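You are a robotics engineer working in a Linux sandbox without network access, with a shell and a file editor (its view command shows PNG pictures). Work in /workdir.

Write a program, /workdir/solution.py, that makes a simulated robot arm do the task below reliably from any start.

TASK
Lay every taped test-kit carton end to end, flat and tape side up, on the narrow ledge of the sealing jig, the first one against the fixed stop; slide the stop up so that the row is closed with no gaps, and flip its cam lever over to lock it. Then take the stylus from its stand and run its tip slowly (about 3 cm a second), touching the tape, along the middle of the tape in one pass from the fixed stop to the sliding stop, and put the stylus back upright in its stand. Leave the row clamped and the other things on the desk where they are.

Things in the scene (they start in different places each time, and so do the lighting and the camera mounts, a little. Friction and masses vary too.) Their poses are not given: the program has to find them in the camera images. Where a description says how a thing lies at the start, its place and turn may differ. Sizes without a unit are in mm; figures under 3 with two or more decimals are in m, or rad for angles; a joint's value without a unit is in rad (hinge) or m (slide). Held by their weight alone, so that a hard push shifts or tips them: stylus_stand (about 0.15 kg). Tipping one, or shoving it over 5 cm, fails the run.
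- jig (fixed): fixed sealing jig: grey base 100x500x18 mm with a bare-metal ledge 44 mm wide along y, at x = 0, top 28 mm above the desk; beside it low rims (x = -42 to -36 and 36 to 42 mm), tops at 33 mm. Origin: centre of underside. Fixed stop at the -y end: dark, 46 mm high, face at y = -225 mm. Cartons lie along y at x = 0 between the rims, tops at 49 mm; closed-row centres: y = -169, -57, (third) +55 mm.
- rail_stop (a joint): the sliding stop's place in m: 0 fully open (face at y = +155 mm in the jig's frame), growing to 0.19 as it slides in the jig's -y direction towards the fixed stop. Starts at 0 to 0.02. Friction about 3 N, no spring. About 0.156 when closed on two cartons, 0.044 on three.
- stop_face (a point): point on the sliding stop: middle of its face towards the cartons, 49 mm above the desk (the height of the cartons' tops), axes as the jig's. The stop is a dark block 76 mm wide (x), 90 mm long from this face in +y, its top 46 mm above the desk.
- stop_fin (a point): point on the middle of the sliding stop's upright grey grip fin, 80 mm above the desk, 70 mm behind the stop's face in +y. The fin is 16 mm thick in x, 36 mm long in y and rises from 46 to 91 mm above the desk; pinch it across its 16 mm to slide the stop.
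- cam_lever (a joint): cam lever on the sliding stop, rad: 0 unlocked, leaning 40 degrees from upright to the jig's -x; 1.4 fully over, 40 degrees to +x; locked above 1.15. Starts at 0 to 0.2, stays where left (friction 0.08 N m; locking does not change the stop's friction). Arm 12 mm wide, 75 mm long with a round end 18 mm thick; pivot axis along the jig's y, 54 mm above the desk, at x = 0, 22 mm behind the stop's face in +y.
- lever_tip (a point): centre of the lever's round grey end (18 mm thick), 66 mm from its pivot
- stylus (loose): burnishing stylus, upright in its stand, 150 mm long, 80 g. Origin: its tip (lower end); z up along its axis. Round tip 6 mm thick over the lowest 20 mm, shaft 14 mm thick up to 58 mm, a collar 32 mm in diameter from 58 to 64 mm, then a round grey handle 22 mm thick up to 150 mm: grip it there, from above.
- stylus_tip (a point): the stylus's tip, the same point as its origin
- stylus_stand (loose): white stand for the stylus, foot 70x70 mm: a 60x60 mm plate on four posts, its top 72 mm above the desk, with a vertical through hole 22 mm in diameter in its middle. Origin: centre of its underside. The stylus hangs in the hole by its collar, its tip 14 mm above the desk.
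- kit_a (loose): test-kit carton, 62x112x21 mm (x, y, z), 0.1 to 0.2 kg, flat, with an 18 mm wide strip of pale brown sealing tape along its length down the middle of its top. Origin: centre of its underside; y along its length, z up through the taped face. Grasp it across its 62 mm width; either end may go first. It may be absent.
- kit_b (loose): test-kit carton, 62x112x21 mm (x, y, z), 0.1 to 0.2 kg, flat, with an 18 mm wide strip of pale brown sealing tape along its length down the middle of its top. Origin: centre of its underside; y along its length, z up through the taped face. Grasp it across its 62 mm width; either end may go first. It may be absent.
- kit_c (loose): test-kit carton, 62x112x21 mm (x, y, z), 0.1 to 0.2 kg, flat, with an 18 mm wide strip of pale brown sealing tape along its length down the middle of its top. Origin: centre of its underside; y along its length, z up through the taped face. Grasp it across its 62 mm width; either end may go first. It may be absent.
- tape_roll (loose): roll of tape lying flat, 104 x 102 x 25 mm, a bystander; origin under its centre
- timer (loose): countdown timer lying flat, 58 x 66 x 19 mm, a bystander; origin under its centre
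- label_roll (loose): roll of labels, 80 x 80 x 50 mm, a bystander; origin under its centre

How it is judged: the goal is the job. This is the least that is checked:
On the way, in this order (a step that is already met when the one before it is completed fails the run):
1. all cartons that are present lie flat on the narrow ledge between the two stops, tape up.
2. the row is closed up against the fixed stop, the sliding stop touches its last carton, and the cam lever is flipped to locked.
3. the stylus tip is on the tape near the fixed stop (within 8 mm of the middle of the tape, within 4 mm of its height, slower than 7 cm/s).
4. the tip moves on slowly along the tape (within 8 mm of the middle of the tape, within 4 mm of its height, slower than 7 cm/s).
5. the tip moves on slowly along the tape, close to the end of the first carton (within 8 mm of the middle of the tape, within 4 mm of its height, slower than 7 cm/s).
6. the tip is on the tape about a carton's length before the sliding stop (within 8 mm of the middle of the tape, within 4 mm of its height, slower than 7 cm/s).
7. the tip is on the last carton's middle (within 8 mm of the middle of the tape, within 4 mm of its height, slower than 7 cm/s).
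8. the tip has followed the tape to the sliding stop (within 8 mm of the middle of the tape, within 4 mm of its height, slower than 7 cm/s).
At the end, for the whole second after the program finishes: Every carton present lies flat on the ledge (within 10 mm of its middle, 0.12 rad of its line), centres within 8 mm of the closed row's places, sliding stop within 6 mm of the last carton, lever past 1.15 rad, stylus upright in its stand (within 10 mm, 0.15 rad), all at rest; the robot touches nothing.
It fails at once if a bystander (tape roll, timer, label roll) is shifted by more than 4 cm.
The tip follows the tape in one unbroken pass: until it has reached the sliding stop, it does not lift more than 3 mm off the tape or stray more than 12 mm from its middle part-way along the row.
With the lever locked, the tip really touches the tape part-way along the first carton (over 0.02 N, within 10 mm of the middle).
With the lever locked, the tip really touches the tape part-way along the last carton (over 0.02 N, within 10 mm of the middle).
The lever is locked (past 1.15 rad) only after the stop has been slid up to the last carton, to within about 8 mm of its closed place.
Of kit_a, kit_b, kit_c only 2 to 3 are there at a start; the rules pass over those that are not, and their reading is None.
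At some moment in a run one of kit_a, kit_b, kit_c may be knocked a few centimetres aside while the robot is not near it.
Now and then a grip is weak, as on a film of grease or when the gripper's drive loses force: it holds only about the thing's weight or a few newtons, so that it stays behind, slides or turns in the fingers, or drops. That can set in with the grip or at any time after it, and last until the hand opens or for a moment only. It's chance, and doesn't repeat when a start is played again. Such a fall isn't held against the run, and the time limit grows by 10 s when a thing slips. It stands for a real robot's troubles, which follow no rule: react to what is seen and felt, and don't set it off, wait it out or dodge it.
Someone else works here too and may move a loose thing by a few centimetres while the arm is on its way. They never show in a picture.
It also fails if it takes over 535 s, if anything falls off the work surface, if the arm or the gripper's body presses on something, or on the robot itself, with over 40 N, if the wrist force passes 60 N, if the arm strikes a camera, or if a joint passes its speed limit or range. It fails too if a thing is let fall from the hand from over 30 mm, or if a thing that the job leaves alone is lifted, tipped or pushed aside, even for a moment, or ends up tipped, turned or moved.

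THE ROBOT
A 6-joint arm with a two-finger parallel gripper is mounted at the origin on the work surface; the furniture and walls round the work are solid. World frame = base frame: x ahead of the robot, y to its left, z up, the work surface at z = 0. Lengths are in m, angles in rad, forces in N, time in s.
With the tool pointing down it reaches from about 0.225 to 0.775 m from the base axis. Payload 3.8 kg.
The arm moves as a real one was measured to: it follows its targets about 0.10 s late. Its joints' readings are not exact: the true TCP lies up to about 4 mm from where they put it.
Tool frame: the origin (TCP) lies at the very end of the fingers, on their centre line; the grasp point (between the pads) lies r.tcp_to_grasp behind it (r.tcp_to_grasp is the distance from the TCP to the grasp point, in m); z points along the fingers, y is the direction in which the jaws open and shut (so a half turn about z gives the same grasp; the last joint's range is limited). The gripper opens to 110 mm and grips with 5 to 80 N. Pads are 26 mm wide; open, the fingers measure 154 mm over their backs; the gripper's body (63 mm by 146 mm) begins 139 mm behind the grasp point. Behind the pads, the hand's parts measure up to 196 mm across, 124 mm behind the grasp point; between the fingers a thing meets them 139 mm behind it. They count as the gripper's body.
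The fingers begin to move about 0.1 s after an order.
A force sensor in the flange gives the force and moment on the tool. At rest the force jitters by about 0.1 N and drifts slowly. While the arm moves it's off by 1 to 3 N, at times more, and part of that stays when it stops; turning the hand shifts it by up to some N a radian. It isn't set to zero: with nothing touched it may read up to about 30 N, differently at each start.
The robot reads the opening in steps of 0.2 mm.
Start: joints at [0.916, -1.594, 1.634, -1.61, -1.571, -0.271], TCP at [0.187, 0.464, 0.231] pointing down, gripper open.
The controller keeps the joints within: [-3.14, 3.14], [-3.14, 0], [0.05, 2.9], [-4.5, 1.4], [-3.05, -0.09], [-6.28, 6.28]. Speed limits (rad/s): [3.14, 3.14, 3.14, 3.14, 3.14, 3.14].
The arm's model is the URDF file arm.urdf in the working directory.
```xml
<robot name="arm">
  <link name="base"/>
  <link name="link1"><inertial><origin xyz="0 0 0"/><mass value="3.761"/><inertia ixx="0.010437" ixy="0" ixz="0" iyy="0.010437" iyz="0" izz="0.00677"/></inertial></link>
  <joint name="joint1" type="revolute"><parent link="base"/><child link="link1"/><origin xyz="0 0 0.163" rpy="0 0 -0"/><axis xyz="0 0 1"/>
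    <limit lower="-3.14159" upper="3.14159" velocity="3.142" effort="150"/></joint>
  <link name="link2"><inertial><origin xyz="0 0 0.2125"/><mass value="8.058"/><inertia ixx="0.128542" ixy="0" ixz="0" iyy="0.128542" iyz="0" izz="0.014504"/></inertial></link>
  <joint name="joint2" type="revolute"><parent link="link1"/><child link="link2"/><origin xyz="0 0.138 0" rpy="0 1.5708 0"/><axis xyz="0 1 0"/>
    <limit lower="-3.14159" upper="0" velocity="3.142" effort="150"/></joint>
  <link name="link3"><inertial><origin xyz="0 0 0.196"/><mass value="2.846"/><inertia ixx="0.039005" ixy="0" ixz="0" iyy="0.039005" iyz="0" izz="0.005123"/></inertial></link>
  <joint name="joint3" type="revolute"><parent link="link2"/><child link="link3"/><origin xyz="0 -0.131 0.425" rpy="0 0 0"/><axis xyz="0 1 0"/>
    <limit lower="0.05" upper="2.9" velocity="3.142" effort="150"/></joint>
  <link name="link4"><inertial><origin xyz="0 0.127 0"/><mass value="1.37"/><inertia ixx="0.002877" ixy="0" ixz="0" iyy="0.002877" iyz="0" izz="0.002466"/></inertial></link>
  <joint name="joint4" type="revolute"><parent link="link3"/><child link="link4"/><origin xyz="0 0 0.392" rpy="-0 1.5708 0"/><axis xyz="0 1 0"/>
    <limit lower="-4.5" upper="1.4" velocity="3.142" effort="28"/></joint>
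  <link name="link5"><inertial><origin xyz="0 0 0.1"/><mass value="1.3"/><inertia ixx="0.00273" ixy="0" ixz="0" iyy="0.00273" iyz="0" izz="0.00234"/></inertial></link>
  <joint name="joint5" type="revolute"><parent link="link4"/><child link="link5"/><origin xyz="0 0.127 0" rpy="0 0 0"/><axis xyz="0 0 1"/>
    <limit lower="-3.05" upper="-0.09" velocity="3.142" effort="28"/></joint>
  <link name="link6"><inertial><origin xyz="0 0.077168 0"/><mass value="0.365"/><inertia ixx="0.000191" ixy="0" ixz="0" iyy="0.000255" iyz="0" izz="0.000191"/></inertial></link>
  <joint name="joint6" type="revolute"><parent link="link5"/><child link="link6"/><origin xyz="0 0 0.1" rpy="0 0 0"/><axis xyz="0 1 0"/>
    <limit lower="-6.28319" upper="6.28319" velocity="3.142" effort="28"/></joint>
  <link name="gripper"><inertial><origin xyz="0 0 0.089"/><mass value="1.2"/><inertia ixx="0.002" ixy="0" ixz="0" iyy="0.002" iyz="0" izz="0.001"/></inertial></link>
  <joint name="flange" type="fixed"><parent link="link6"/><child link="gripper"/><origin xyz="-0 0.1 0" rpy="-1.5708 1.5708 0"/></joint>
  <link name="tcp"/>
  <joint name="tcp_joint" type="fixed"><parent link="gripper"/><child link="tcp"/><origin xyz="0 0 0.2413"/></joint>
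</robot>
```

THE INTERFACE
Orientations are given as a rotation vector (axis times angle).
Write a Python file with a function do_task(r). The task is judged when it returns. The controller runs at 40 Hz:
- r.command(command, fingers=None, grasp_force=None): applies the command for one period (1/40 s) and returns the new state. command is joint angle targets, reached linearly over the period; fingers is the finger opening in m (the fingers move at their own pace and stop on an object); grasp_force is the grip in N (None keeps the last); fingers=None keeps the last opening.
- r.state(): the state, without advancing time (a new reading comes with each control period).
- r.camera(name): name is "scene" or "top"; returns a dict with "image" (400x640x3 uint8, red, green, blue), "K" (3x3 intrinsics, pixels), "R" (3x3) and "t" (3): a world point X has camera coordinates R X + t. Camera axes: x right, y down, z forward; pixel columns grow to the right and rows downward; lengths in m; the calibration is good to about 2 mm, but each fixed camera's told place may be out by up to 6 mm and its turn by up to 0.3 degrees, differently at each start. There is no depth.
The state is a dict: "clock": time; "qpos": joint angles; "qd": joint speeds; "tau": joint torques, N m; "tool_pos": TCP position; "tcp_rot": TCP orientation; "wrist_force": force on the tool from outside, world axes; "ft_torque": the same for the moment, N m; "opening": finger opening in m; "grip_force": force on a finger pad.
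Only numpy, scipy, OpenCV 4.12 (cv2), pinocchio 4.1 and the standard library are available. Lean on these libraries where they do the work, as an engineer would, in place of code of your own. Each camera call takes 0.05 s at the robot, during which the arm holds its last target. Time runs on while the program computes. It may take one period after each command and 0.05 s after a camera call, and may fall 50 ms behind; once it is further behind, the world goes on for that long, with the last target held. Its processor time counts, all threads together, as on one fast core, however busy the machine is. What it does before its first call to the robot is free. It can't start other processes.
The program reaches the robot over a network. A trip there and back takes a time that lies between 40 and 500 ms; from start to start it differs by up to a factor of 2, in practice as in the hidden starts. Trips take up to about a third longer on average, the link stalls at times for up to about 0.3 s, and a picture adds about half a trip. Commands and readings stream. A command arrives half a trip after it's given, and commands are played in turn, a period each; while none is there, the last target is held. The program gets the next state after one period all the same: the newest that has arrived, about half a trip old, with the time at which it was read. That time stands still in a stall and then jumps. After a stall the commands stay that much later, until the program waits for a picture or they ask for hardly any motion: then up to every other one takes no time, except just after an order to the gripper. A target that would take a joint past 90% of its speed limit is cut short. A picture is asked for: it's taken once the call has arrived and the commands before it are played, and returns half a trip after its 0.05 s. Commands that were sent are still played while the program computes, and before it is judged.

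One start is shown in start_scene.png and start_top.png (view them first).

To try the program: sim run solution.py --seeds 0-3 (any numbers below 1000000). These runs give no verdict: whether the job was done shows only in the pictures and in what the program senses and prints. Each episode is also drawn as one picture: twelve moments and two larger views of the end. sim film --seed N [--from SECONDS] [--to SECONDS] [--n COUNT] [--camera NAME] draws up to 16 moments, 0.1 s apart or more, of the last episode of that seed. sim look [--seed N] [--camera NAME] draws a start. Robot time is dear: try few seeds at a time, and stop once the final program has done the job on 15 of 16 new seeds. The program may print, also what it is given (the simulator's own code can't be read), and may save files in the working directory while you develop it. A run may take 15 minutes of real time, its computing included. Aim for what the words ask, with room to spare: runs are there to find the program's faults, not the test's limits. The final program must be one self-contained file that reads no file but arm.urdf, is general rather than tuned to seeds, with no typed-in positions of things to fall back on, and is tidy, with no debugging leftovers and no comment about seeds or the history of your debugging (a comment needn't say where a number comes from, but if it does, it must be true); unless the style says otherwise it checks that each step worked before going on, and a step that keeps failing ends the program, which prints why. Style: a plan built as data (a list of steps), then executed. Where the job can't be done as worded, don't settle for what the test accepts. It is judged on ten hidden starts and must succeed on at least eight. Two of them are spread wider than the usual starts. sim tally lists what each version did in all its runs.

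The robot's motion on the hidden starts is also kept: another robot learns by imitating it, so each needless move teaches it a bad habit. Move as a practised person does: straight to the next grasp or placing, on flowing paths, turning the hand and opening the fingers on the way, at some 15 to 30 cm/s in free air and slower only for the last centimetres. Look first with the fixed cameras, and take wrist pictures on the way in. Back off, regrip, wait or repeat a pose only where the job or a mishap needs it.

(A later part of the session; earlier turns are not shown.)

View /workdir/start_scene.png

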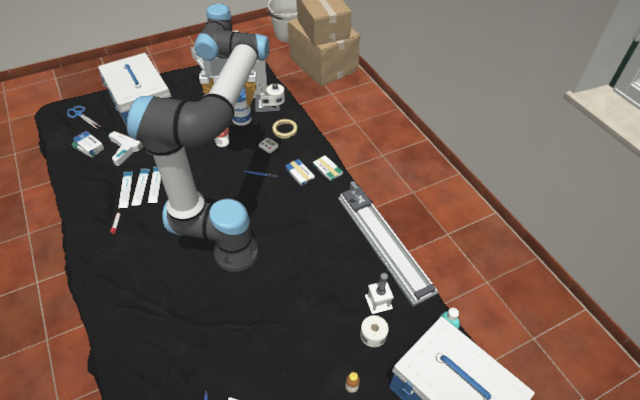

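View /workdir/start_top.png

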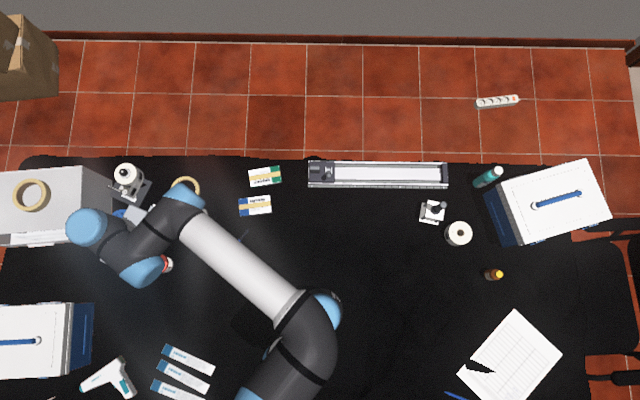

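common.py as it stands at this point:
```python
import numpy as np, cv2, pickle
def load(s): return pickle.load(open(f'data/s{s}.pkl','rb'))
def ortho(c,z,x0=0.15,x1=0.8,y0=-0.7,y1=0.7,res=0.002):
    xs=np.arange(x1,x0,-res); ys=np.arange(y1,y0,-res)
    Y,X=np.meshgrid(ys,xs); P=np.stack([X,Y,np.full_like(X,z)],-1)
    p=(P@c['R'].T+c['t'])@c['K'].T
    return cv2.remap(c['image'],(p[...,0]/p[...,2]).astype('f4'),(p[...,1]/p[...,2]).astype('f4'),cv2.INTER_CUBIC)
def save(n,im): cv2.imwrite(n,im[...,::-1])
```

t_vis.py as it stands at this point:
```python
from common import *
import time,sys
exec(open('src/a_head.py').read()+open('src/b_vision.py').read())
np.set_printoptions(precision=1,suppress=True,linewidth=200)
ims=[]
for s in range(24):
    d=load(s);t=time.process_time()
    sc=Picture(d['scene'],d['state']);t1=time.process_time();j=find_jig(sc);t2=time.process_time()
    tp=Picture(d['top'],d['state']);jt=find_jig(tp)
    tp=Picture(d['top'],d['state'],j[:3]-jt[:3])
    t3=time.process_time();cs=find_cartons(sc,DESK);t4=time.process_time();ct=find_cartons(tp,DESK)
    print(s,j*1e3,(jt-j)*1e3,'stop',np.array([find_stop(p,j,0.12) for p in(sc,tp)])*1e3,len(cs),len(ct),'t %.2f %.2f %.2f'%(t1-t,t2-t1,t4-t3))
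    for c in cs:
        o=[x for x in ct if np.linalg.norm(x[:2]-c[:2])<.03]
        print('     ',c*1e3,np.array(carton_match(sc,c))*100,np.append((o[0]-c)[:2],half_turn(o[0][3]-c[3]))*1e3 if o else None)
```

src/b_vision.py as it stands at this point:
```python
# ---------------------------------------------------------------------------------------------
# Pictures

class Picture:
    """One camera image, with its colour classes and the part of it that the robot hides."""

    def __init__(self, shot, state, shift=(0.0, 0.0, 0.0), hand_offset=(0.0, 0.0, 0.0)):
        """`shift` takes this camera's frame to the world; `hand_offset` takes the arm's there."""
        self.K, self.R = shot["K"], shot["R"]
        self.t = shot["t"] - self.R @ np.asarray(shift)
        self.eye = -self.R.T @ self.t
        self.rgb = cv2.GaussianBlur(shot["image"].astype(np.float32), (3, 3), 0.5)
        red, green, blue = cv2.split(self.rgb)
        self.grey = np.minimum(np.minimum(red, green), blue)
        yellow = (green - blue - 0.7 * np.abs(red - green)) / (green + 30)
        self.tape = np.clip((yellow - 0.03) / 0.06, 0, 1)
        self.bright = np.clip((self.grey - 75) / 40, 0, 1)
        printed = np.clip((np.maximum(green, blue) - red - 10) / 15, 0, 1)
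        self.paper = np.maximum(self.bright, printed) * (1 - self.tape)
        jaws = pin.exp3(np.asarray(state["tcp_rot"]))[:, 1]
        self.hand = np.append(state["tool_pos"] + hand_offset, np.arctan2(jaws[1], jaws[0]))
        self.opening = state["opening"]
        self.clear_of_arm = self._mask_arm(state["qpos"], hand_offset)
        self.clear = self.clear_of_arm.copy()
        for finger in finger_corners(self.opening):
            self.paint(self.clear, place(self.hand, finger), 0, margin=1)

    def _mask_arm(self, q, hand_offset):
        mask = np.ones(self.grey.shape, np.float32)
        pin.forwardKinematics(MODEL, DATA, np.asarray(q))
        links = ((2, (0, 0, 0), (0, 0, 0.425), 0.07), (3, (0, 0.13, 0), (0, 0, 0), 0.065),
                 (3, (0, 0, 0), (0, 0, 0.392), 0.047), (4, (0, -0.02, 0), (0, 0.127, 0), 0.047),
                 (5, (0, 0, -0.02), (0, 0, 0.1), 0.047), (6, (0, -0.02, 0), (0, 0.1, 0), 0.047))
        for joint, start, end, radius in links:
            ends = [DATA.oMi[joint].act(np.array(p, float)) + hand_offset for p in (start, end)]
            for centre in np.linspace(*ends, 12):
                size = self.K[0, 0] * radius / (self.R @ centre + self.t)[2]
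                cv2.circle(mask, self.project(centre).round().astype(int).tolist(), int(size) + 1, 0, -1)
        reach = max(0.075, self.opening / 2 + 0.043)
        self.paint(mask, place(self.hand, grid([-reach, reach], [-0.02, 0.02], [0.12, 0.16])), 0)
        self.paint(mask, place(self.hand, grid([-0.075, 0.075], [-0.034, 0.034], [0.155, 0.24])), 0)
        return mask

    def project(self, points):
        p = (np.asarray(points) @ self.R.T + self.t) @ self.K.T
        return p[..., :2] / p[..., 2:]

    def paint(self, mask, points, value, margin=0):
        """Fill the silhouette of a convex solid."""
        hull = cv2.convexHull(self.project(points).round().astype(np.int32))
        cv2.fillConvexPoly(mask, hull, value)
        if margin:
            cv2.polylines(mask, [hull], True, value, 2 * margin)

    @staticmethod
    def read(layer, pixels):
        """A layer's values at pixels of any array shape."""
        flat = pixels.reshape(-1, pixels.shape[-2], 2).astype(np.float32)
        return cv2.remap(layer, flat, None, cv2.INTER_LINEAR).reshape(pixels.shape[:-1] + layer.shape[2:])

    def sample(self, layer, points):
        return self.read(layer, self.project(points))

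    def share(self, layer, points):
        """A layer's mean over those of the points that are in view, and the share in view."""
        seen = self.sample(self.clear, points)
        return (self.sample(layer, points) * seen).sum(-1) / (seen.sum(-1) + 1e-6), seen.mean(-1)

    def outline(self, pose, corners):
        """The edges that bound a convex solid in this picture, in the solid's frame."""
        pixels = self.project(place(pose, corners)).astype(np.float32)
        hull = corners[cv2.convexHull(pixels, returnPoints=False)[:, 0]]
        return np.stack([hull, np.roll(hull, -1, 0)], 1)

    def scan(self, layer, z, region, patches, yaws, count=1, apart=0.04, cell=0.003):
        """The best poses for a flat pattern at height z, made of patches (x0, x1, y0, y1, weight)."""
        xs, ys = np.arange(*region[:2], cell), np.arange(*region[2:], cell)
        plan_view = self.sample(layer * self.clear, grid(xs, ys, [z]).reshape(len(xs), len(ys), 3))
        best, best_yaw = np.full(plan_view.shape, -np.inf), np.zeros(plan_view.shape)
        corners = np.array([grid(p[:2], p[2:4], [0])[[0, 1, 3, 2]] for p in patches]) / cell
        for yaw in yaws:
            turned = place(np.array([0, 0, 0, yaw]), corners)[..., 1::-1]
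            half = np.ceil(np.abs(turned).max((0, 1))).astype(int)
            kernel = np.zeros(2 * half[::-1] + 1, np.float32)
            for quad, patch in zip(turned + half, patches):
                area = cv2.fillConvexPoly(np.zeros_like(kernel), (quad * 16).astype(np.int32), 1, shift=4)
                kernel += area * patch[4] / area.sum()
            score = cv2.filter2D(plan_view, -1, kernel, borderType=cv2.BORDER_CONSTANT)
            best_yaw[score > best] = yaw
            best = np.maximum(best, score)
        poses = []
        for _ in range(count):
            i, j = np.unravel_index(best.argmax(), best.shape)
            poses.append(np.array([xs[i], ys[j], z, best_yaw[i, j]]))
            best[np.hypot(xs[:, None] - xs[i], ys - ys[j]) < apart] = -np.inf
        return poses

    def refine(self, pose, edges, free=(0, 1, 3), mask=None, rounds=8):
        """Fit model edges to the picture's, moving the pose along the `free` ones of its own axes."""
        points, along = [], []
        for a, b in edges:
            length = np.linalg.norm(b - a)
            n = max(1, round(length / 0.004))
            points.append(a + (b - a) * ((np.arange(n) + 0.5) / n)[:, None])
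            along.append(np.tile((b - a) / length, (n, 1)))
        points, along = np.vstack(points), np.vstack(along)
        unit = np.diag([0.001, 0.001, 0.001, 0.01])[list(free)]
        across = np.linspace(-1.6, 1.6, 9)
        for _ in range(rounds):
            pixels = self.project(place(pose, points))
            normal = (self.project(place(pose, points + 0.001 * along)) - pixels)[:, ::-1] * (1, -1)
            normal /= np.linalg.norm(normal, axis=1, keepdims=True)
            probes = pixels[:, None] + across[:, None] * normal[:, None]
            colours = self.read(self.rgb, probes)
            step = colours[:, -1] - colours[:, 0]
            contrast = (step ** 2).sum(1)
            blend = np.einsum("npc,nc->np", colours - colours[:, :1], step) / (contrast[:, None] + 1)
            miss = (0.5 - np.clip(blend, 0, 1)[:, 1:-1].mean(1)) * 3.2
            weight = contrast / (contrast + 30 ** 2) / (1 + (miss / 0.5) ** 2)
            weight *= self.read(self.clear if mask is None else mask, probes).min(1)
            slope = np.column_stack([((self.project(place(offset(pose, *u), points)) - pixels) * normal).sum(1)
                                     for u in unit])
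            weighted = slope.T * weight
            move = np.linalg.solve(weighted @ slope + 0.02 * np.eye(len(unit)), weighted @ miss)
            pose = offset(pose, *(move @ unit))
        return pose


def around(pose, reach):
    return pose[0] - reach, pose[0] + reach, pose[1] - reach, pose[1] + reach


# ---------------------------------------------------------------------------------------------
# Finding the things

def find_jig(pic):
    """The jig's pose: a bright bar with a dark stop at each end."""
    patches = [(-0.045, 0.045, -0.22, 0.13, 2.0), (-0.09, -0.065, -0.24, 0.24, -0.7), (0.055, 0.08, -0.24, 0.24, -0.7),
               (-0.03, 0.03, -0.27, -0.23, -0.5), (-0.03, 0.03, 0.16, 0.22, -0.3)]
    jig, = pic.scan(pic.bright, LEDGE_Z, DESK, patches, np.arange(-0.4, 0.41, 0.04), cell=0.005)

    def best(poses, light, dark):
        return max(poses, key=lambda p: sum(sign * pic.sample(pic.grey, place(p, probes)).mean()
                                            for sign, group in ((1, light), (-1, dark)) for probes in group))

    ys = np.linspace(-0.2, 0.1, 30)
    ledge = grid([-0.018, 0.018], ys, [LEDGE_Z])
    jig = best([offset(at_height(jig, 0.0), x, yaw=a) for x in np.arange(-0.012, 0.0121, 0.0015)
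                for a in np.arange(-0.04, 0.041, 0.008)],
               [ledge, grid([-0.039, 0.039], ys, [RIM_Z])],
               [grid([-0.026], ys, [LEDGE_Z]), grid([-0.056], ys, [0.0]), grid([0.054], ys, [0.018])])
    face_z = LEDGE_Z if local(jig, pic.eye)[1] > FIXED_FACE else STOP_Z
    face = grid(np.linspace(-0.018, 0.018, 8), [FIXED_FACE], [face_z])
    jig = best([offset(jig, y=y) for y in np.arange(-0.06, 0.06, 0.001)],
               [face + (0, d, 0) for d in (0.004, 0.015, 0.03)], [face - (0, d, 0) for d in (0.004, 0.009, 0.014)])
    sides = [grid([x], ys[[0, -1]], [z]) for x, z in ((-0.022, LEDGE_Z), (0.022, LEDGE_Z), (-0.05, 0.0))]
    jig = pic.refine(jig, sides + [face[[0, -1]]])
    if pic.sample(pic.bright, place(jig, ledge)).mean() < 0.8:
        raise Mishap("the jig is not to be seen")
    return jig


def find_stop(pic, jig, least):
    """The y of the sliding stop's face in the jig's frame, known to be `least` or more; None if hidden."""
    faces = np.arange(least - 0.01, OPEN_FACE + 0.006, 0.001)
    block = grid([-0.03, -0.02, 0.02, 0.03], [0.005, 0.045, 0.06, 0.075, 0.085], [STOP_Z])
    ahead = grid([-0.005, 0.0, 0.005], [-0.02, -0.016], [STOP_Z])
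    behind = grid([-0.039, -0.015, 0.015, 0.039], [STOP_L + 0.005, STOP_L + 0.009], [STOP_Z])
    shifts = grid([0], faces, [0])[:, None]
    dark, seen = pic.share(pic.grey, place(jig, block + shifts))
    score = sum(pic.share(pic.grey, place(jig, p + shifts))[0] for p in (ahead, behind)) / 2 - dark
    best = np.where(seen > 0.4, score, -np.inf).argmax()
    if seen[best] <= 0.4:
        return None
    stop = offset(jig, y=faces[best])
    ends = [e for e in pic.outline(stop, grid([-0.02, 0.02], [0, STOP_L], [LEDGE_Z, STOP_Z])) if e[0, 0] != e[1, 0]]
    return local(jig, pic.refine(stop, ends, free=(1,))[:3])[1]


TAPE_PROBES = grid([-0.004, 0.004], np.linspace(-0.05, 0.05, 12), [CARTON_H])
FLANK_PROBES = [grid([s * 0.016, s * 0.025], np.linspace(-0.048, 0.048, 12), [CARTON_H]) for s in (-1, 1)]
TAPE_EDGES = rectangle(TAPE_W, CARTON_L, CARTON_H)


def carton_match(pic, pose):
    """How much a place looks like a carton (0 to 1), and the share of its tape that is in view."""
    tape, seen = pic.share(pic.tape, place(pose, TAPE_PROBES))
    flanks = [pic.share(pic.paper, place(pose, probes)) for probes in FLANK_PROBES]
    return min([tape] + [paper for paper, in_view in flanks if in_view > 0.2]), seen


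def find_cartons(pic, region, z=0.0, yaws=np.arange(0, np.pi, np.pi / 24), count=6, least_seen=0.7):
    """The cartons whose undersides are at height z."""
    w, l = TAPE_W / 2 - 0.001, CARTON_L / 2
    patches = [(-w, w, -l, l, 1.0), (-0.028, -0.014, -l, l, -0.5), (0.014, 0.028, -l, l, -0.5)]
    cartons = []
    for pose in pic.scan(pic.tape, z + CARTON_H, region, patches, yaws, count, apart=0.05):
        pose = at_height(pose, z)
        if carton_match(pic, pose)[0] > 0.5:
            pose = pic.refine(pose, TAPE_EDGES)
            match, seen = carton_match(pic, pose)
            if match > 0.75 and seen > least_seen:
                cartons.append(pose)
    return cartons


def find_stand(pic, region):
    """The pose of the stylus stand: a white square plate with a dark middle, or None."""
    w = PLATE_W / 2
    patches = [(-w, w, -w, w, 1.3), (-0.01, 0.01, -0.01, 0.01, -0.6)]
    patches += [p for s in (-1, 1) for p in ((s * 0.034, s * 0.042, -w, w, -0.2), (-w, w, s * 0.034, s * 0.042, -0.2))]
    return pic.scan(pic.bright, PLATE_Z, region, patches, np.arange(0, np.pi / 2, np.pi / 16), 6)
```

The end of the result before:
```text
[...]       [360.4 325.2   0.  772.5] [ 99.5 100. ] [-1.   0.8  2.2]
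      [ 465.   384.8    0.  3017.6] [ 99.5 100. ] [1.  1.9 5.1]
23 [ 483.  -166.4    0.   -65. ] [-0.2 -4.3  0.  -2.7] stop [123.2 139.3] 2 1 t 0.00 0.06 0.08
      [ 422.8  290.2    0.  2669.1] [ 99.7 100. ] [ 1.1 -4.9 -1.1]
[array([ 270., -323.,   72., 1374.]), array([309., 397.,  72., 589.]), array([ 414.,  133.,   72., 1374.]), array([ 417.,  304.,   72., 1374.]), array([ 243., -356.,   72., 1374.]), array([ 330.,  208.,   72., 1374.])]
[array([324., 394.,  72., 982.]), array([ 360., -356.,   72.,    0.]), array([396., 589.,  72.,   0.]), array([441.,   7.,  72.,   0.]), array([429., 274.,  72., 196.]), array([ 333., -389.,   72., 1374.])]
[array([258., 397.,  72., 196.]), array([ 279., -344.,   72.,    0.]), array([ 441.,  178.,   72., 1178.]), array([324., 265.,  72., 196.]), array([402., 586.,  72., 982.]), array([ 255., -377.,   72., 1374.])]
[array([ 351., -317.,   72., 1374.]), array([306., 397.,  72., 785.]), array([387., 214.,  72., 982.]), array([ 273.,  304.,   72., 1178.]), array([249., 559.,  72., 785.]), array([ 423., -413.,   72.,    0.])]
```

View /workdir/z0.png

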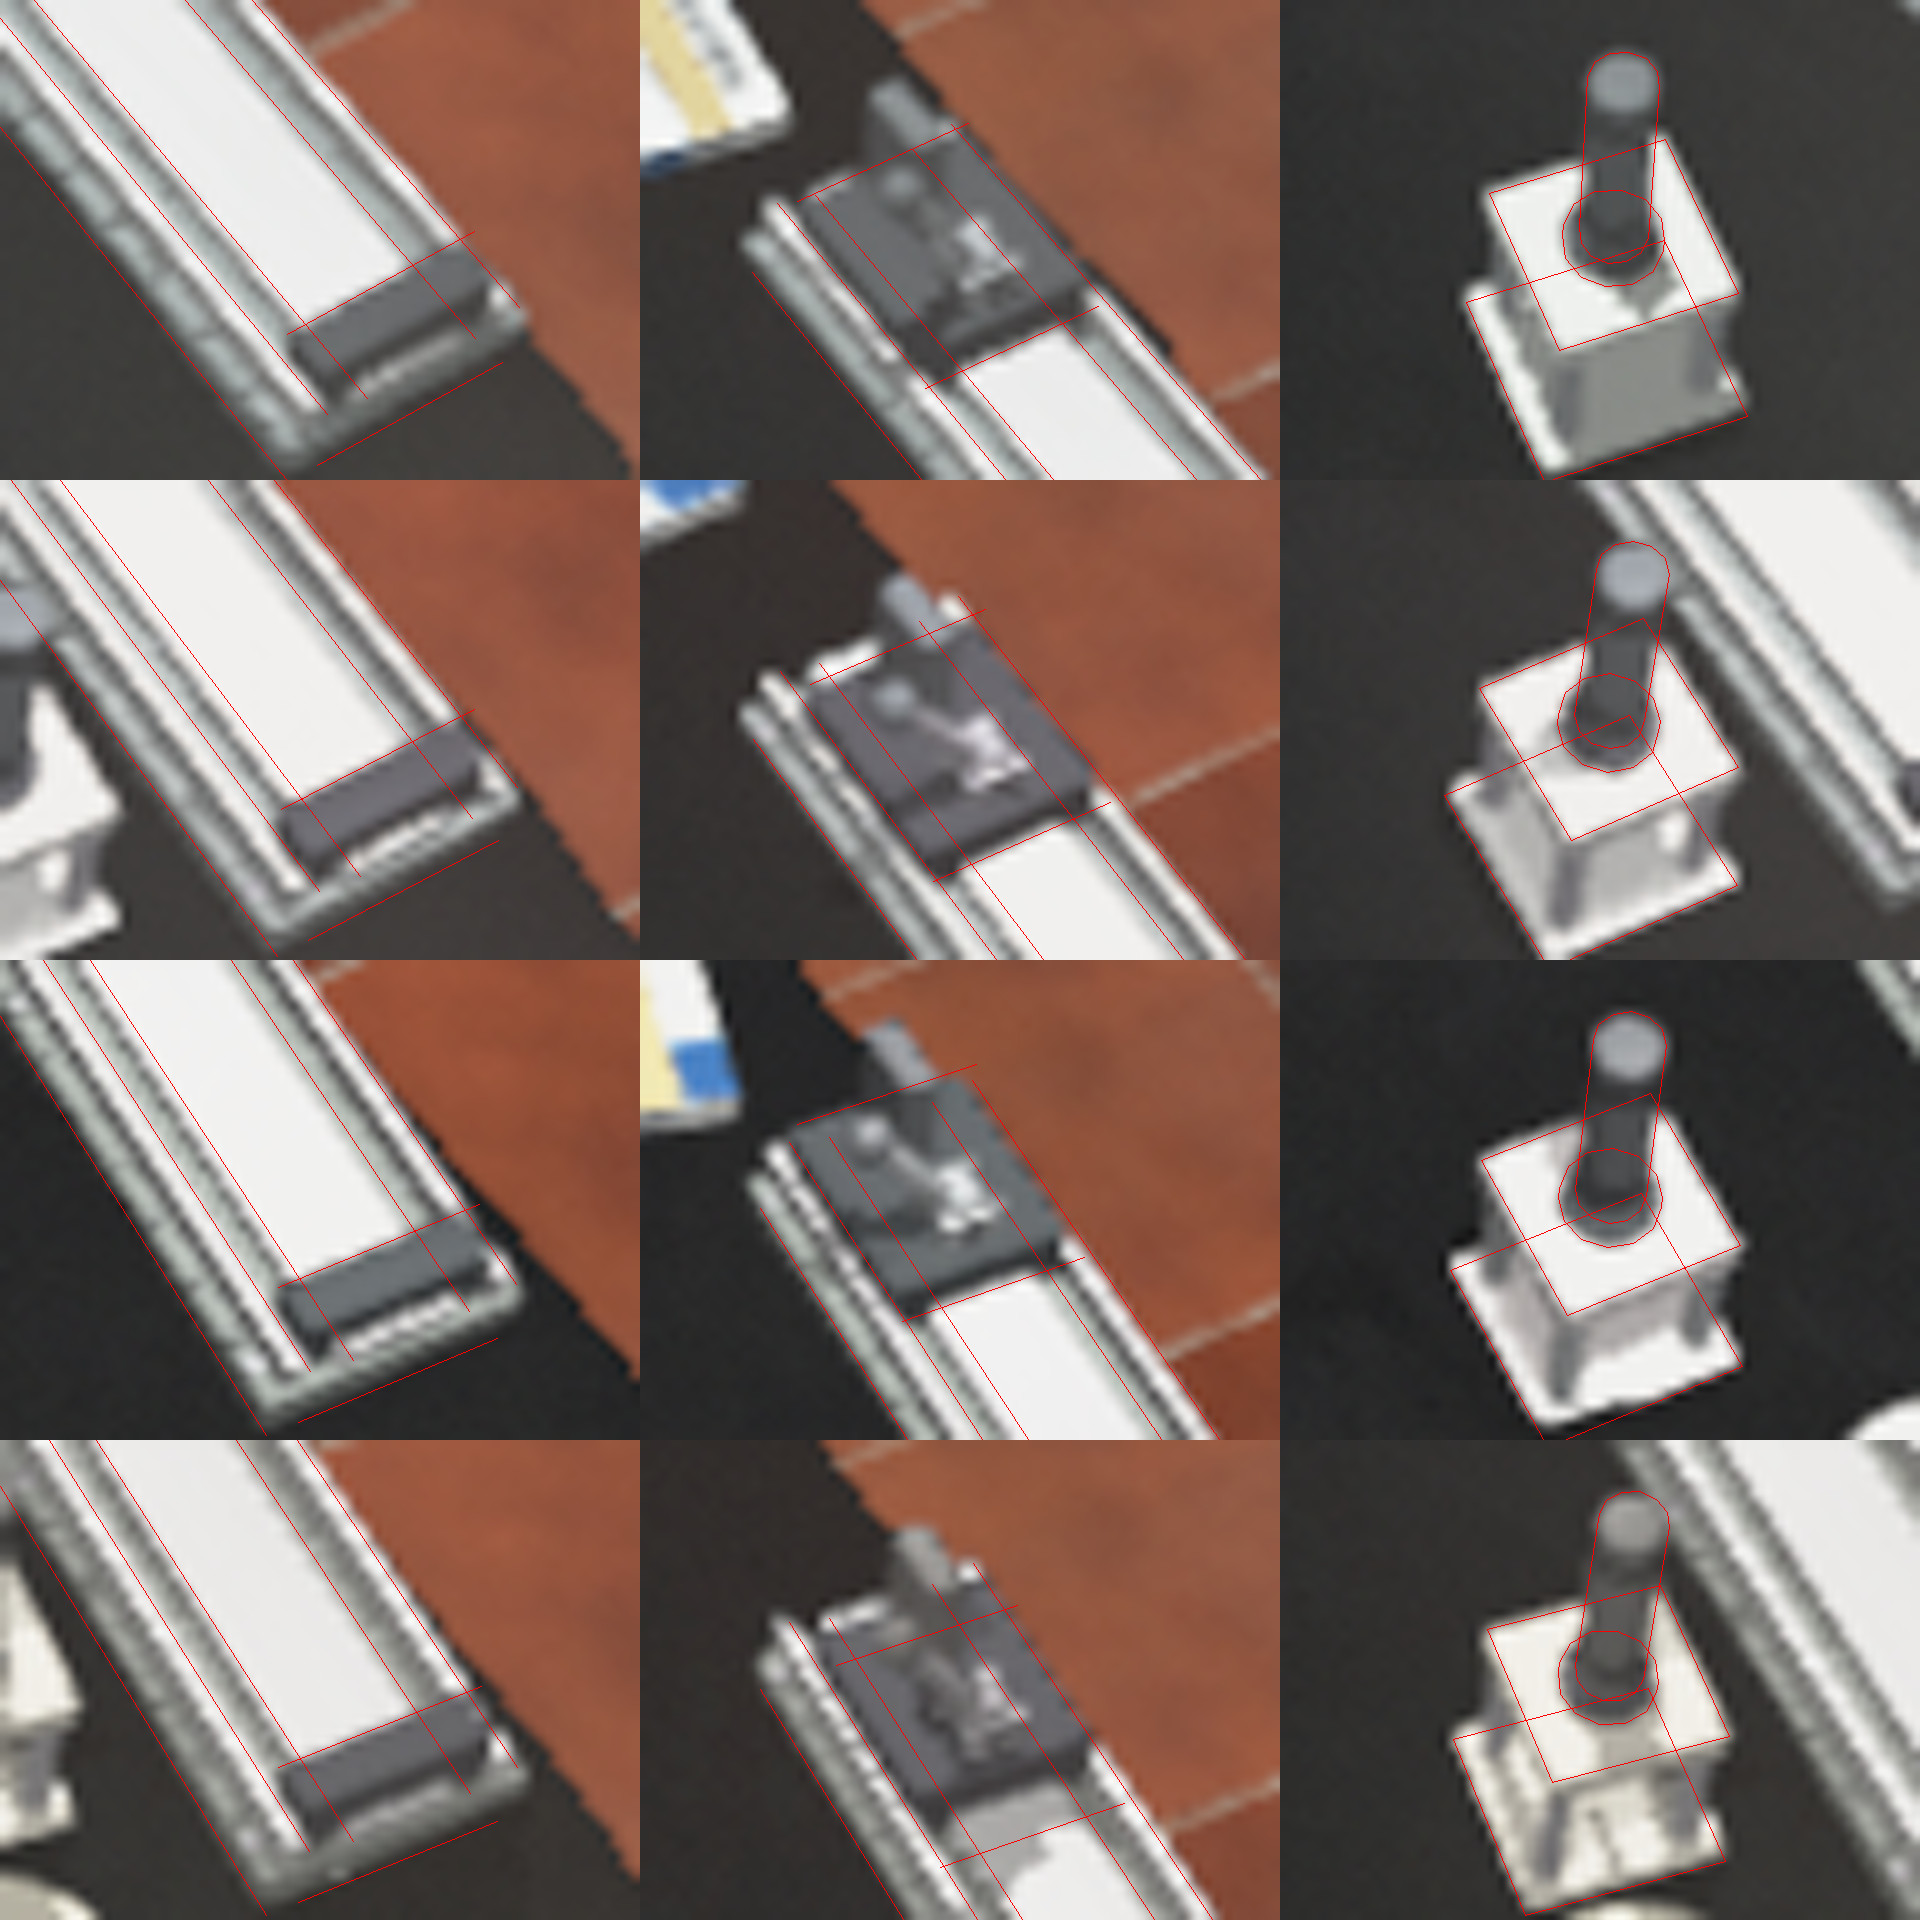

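```bash
cd /workdir; python - <<'E'
s=open('src/b_vision.py').read()
s=s.replace('''        self.tape = np.clip''','''        self.lit = np.minimum(self.grey, 145)  # alike for bright things in light and in shadow
        self.tape = np.clip''')
s=s.replace('''def best(poses, light, dark):
        return max(poses, key=lambda p: sum(sign * pic.sample(pic.grey,''','''def best(layer, poses, light, dark):
        return max(poses, key=lambda p: sum(sign * pic.sample(layer,''')
s=s.replace("best([offset(at_height","best(pic.grey, [offset(at_height").replace("best([offset(jig, y=y) for y in np.arange(-0.06, 0.06, 0.001)]","best(pic.lit, [offset(jig, y=y) for y in np.arange(-0.1, 0.1, 0.0015)]")
s=s.replace("[face + (0, d, 0) for d in (0.004, 0.015, 0.03)], [face - (0, d, 0) for d in (0.004, 0.009, 0.014)])","[face + (0, d, 0) for d in (0.004, 0.015, 0.03, 0.06)], [face - (0, d, 0) for d in (0.004, 0.009, 0.014)])")
s=s.replace("pic.share(pic.grey","pic.share(pic.lit")
open('src/b_vision.py','w').write(s)
E
cat > t_g.py <<'E'
from common import *
exec(open('src/a_head.py').read()+open('src/b_vision.py').read())
np.set_printoptions(precision=2,suppress=True,linewidth=200)
P={}
for s in range(24):
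    d=load(s)
    for n in('scene','top'):
        p=Picture(d[n],d['state']);j=find_jig(p);P[s,n]=(j,find_cartons(p,DESK))
for g in(1,1.5,2.2):
  for n in('scene','top'):
    out=[];oc=[]
    for s in range(24):
        d=load(s);p=Picture(d[n],d['state']);j,cs=P[s,n]
        p.rgb=cv2.GaussianBlur(((d[n]['image']/255.)**g*255).astype('f4'),(3,3),.5)
        e=lambda q,E,f:local(q,p.refine(q,[E],free=(f,))[:3])[f]*1e3
        out.append([e(j,grid([x],[-.2,.1],[z]),0) for x,z in((-.022,.028),(.022,.028),(-.05,0))]+[e(j,grid([-.018,.018],[-.225],[.046 if n=='scene' else .028]),1),e(j,grid([-.04,.04],[-.25],[0 if n=='scene' else .033]),1),e(j,grid([-.05,-.036],[.25],[.025]),1)])
        for c in cs:
            a=[e(c,E,f) for E,f in zip(TAPE_EDGES,(0,0,1,1))];oc.append([a[1]-a[0],a[3]-a[2]])
    print(g,n,np.median(out,0),np.std(out,0),np.median(oc,0),np.std(oc,0))
E
python t_g.py;  python t_vis.py | grep stop
```

```text
1 scene [-1.93  0.38  3.44  0.    0.37  0.12] [1.43 0.9  1.64 0.11 1.5  2.71] [0.81 4.38] [0.57 1.81]
1 top [-1.25 -0.05  1.38  0.    0.42  0.82] [0.54 2.22 0.89 0.01 2.15 3.99] [1.76 2.27] [0.56 0.91]
1.5 scene [-1.9  -0.15  3.71  0.57  0.3   0.11] [1.43 0.78 1.67 0.59 1.61 2.84] [0.71 3.29] [0.57 1.44]
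1.5 top [-1.22 -0.73  1.64  0.32  0.37  0.49] [0.55 1.99 0.95 0.09 1.9  4.17] [1.52 1.56] [0.54 0.91]
2.2 scene [-1.86 -0.66  4.07  1.39  0.08 -0.07] [1.44 0.58 1.71 1.05 1.83 2.97] [0.63 1.84] [0.59 1.27]
2.2 top [-1.18 -1.1   1.93  0.67  0.12  0.5 ] [0.55 1.75 1.02 0.18 1.83 4.23] [1.22 0.72] [0.6  0.83]
0 [ 475.8 -150.8    0.    14.1] [  4.2 -26.4   0.   -1.5] stop [147.1 167.9] 3 3 t 0.03 0.20 0.08
1 [ 485.4 -183.1    0.    73.3] [-9.2 19.1  0.  -3.7] stop [133.5 169.6] 2 2 t 0.00 0.06 0.07
2 [ 469.9 -220.1    0.   -67.3] [ 8.   9.4  0.  -0.8] stop [124.5 160.3] 3 2 t 0.00 0.06 0.07
3 [ 475.7 -230.2    0.    13.6] [-3.   8.9  0.  -0.9] stop [147.2 166.5] 3 3 t 0.00 0.06 0.08
4 [ 481.  -211.7    0.   -64.9] [ -2.1  14.4   0.  -11.1] stop [145.1 138.3] 3 3 t 0.00 0.06 0.08
5 [ 484.9 -195.3    0.   -37.9] [-4.  14.8  0.  11.4] stop [141.2 155.9] 3 3 t 0.00 0.06 0.08
6 [ 485.9 -217.9    0.   -16.4] [-3.4  5.8  0.  -0.9] stop [133.1 163.1] 2 2 t 0.00 0.06 0.07
7 [ 478.4 -190.1    0.   -41.1] [ 4.7 14.9  0.   1.6] stop [142.8 163.2] 2 1 t 0.00 0.06 0.07
8 [ 486.6 -185.6    0.    49.8] [-10.3  12.6   0.   -6.8] stop [132.4 162.4] 2 2 t 0.00 0.06 0.07
9 [ 488.9 -215.8    0.    42.1] [ 5.4  5.2  0.  -1.4] stop [145.7 156.4] 3 2 t 0.00 0.06 0.08
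10 [ 490.3 -225.7    0.   -58.8] [-6.2 12.3  0.  -1.4] stop [139. 171.] 2 2 t 0.00 0.06 0.07
11 [ 458.7 -219.3    0.   -72.8] [ 3.3 19.9  0.  -4.1] stop [170.3 159.5] 3 3 t 0.00 0.06 0.08
12 [ 475.2 -191.4    0.   -49.1] [-2.4 23.2  0.  -7. ] stop [146.2 141.5] 3 3 t 0.00 0.07 0.08
13 [ 485.6 -192.8    0.   -36.6] [ 3.2 14.9  0.  -4. ] stop [136.4 145.2] 2 2 t 0.00 0.06 0.08
14 [ 487.  -211.2    0.    59.2] [-4.1 36.6  0.   2.3] stop [167.6 137.6] 3 3 t 0.00 0.06 0.08
15 [ 483.8 -196.8    0.   -82.9] [-3.1 20.9  0.  10.6] stop [148.7 155.7] 3 3 t 0.00 0.06 0.08
16 [ 487.  -213.6    0.   -27. ] [-8.7  4.2  0.   2.2] stop [131.1 161.4] 3 3 t 0.00 0.06 0.08
17 [ 486.1 -229.5    0.   -17. ] [-6.6 12.6  0.  -8.2] stop [138.5 166.7] 3 3 t 0.00 0.06 0.07
18 [ 478.4 -201.7    0.   -70.5] [-3.9 24.   0.   2.8] stop [148.5 139.1] 2 2 t 0.00 0.06 0.07
19 [ 462.9 -189.2    0.   -66.2] [15.2 25.   0.  -3.5] stop [168.1 161. ] 3 2 t 0.00 0.06 0.07
20 [ 477.9 -220.7    0.     3.6] [-4.9 10.2  0.   3. ] stop [149.1 167.4] 2 2 t 0.00 0.06 0.07
21 [ 491.7 -201.6    0.   -66.7] [-2.2 12.2  0.  -1.1] stop [149.5 141.2] 3 2 t 0.00 0.06 0.07
22 [ 468.8 -228.8    0.    22. ] [ 6.6  7.4  0.  -2.1] stop [134.8 169.6] 3 4 t 0.00 0.06 0.07
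23 [ 480.5 -205.4    0.   -61.1] [ 0.6  9.7  0.  -7.2] stop [142.2 164.5] 2 2 t 0.00 0.06 0.08
```

```bash
cd /workdir; python - <<'E'
s=open('src/b_vision.py').read()
s=s.replace("""[face + (0, d, 0) for d in (0.004, 0.015, 0.03, 0.06)], [face - (0, d, 0) for d in (0.004, 0.009, 0.014)])""",
"""[face + (0, 0.004, 0), face + (0, 0.02, 0), grid([-0.04], [-0.245, -0.235, 0.235, 0.245], [RIM_Z])],
               [face - (0, 0.004, 0), face - (0, 0.012, 0), grid([-0.04], [-0.275, -0.265, 0.258, 0.268], [RIM_Z])])""")
s=s.replace("""        self.rgb = cv2.GaussianBlur(shot["image"].astype(np.float32), (3, 3), 0.5)
        red, green, blue = cv2.split(self.rgb)
""","""        self.light = cv2.GaussianBlur(cv2.LUT(shot["image"], LINEAR_LIGHT), (3, 3), 0.5)
        red, green, blue = cv2.split(cv2.GaussianBlur(shot["image"].astype(np.float32), (3, 3), 0.5))
""").replace("self.read(self.rgb","self.read(self.light").replace("contrast + 30 ** 2","contrast + 15 ** 2")
s=s.replace("class Picture:","LINEAR_LIGHT = (255 * (np.arange(256) / 255) ** 2.2).astype(np.float32)\n\n\nclass Picture:")
open('src/b_vision.py','w').write(s)
E
python t_vis.py | grep stop
cat > t_p.py <<'E'
from common import *
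exec(open('src/a_head.py').read()+open('src/b_vision.py').read())
im=np.full((1000,1600,3),255,np.uint8)
for k,n in enumerate(('scene','top')):
  for s in range(12):
    d=load(s);p=Picture(d[n],d['state']);j=find_jig(p)
    xs=np.arange(-.08,.08,.0005)
    pr=p.sample(p.light[...,2].copy(),place(j,grid(xs,np.linspace(-.2,.1,100),[.028]).reshape(len(xs),100,3))).mean(1)
    cv2.polylines(im,[np.column_stack([xs*1e4+800,500*k+480-pr*1.8]).astype(np.int32)],False,(s*20,0,255-s*20))
  e=local(j,p.eye);sl=-e[0]/(e[2]-.028)
  for x,z in((-.05,0),(-.05,.018),(-.042,.018),(-.042,.033),(-.036,.033),(-.022,.018),(-.022,.028),(.022,.028),(.036,.018),(.036,.033),(.042,.033),(.05,.018)):
    u=int((x+sl*(z-.028))*1e4+800);cv2.line(im,(u,500*k),(u,500*k+490),(0,160,0));cv2.putText(im,f'{x*1e3:.0f},{z*1e3:.0f}',(u,500*k+20+int(z*2000)),0,.5,(0,0,0))
save('z0.png',im)
E
python t_p.py
```

View /workdir/z0.png

```text
0 [ 475.2 -150.5    0.    13.8] [ 4.1 -1.9  0.   1.3] stop [146.  143.4] 3 3 t 0.03 0.19 0.08
1 [ 482.1 -145.9    0.    70.5] [-8.3  9.6  0.  -0.4] stop [146.3 141.8] 2 2 t 0.00 0.06 0.07
2 [ 472.2 -179.5    0.   -67.7] [ 7.  -6.2  0.   1.3] stop [133.5 136.2] 3 2 t 0.00 0.06 0.07
3 [ 473.5 -193.5    0.    10.3] [-1.4 -2.3  0.   4. ] stop [139.8 141.1] 3 3 t 0.00 0.06 0.08
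4 [ 481.5 -174.4    0.   -68.7] [-0.6  2.   0.  -6.6] stop [150.3 148.2] 3 3 t 0.00 0.06 0.08
5 [ 483.4 -158.3    0.   -34. ] [-2.1  3.6  0.   1. ] stop [151.4 148.3] 3 3 t 0.00 0.06 0.08
6 [ 485.1 -181.1    0.   -19.9] [-1.9 -6.   0.   2.7] stop [138.4 138.3] 2 2 t 0.00 0.06 0.07
7 [ 478.1 -151.2    0.   -47.3] [5.7 1.1 0.  5.9] stop [151.4 151.2] 2 1 t 0.00 0.06 0.07
8 [ 484.  -149.     0.    44.5] [-9.1  0.9  0.  -0.7] stop [137.1 137.7] 2 1 t 0.00 0.06 0.07
9 [ 486.1 -181.1    0.    41.5] [ 6.8 -4.4  0.   0.4] stop [155.7 151. ] 3 2 t 0.00 0.06 0.07
10 [ 492.4 -187.4    0.   -60.9] [-6.8 -0.   0.   1. ] stop [149.1 145.2] 2 2 t 0.00 0.06 0.07
11 [ 461.5 -179.4    0.   -73.5] [ 2.   4.5  0.  -1.9] stop [130.3 135.1] 3 3 t 0.00 0.06 0.07
12 [ 476.2 -153.8    0.   -52.8] [-2.7 10.5  0.  -3.5] stop [151.8 150. ] 3 3 t 0.00 0.06 0.08
13 [ 486.3 -154.8    0.   -40.3] [3.2 2.3 0.  0.7] stop [154.2 154. ] 2 2 t 0.00 0.06 0.07
14 [ 484.8 -175.4    0.    57.9] [-2.1  1.6  0.   3.5] stop [140.4 136.9] 3 3 t 0.00 0.06 0.07
15 [ 484.8 -158.1    0.   -81.9] [-3.2  8.2  0.   9.9] stop [156.1 119.4] 3 3 t 0.00 0.06 0.07
16 [ 486.9 -175.7    0.   -28.4] [-7.9 -7.3  0.   4.7] stop [136.4 135.2] 3 3 t 0.00 0.06 0.08
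17 [ 485.2 -191.5    0.   -18.3] [-5.7 -0.2  0.  -4.1] stop [142.9 141.8] 3 3 t 0.00 0.06 0.08
18 [ 481.  -164.     0.   -71.4] [-5.  10.   0.   4.1] stop [151.7 147.8] 2 2 t 0.00 0.06 0.08
19 [ 465.4 -150.5    0.   -68. ] [14.3 11.5  0.  -1.1] stop [138.1 135.9] 3 2 t 0.00 0.06 0.08
20 [ 477.8 -219.2    0.     3.9] [-5.1 35.2  0.   3.3] stop [148.1 140.9] 2 2 t 0.00 0.06 0.08
21 [ 493.9 -162.6    0.   -69.8] [-2.7  0.7  0.   1.4] stop [110.9 148. ] 3 2 t 0.00 0.06 0.07
22 [ 467.6 -194.6    0.    21.4] [ 7.1 -0.8  0.  -1.5] stop [143.6 143.9] 3 3 t 0.00 0.06 0.08
23 [ 482.5 -166.     0.   -64.9] [-0.2 -3.9  0.  -3.1] stop [142.4 138.8] 2 1 t 0.00 0.06 0.08
```

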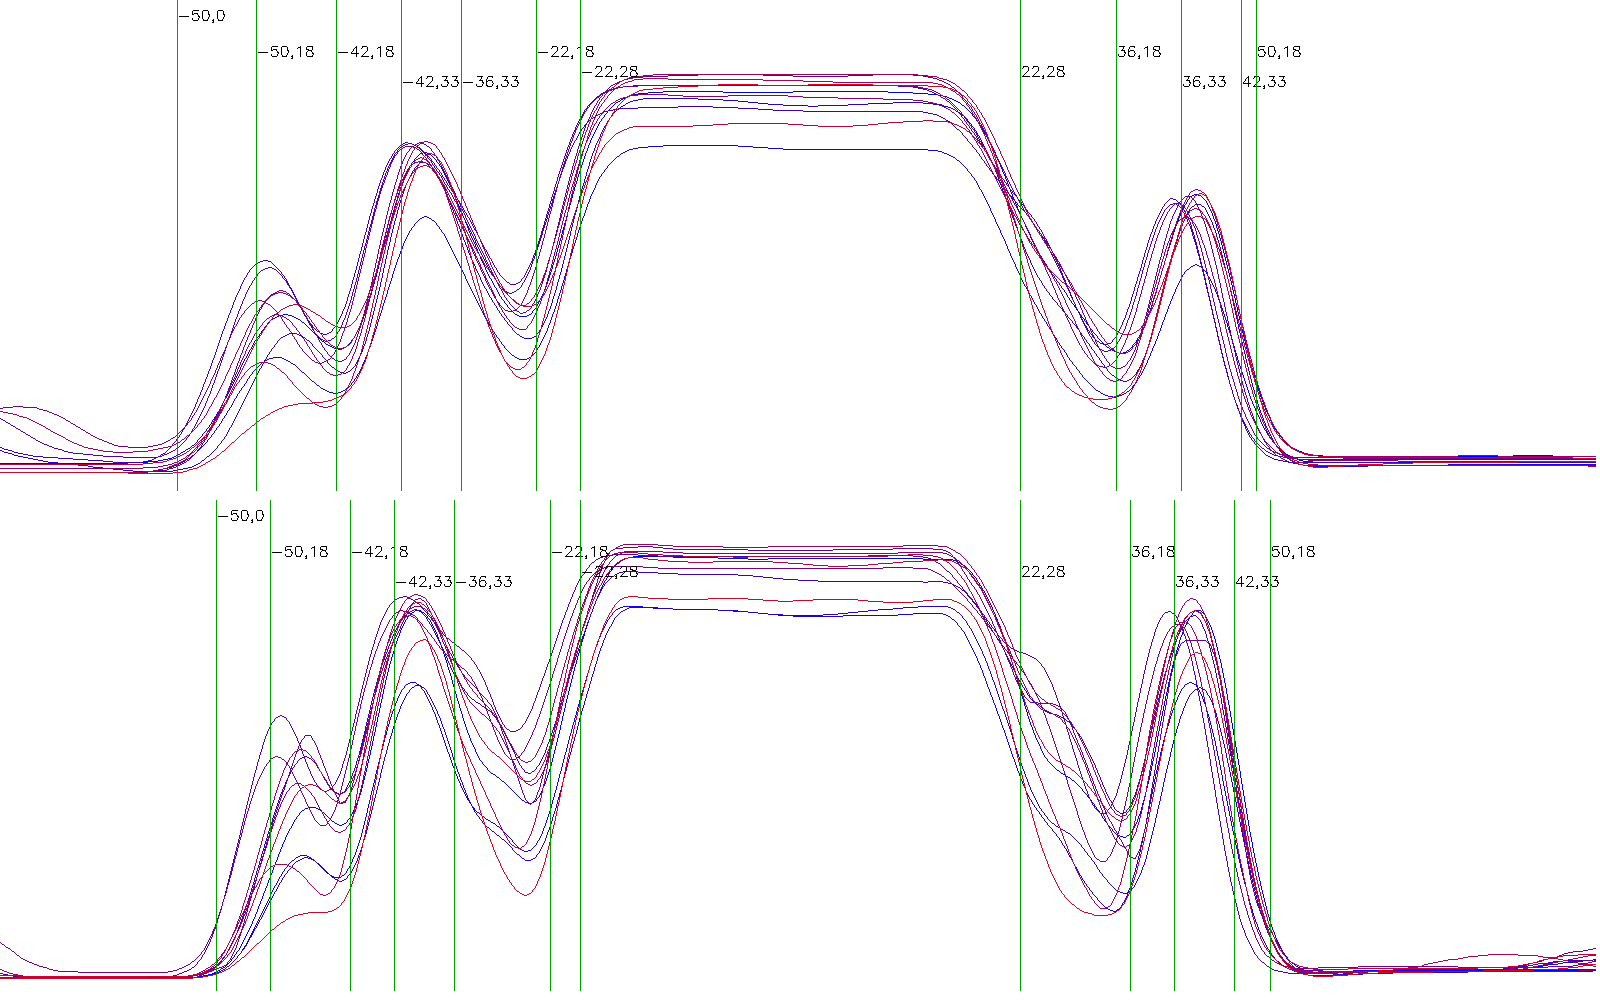

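```bash
cd /workdir; python -c "
from common import *
save('z0.png',np.vstack([np.hstack([ortho(load(s)[n],0.028,0.38,0.58,-0.48,0.15,0.0007) for n in ('scene','top')]) for s in (20,15,21,11)]))"
```

View /workdir/z0.png

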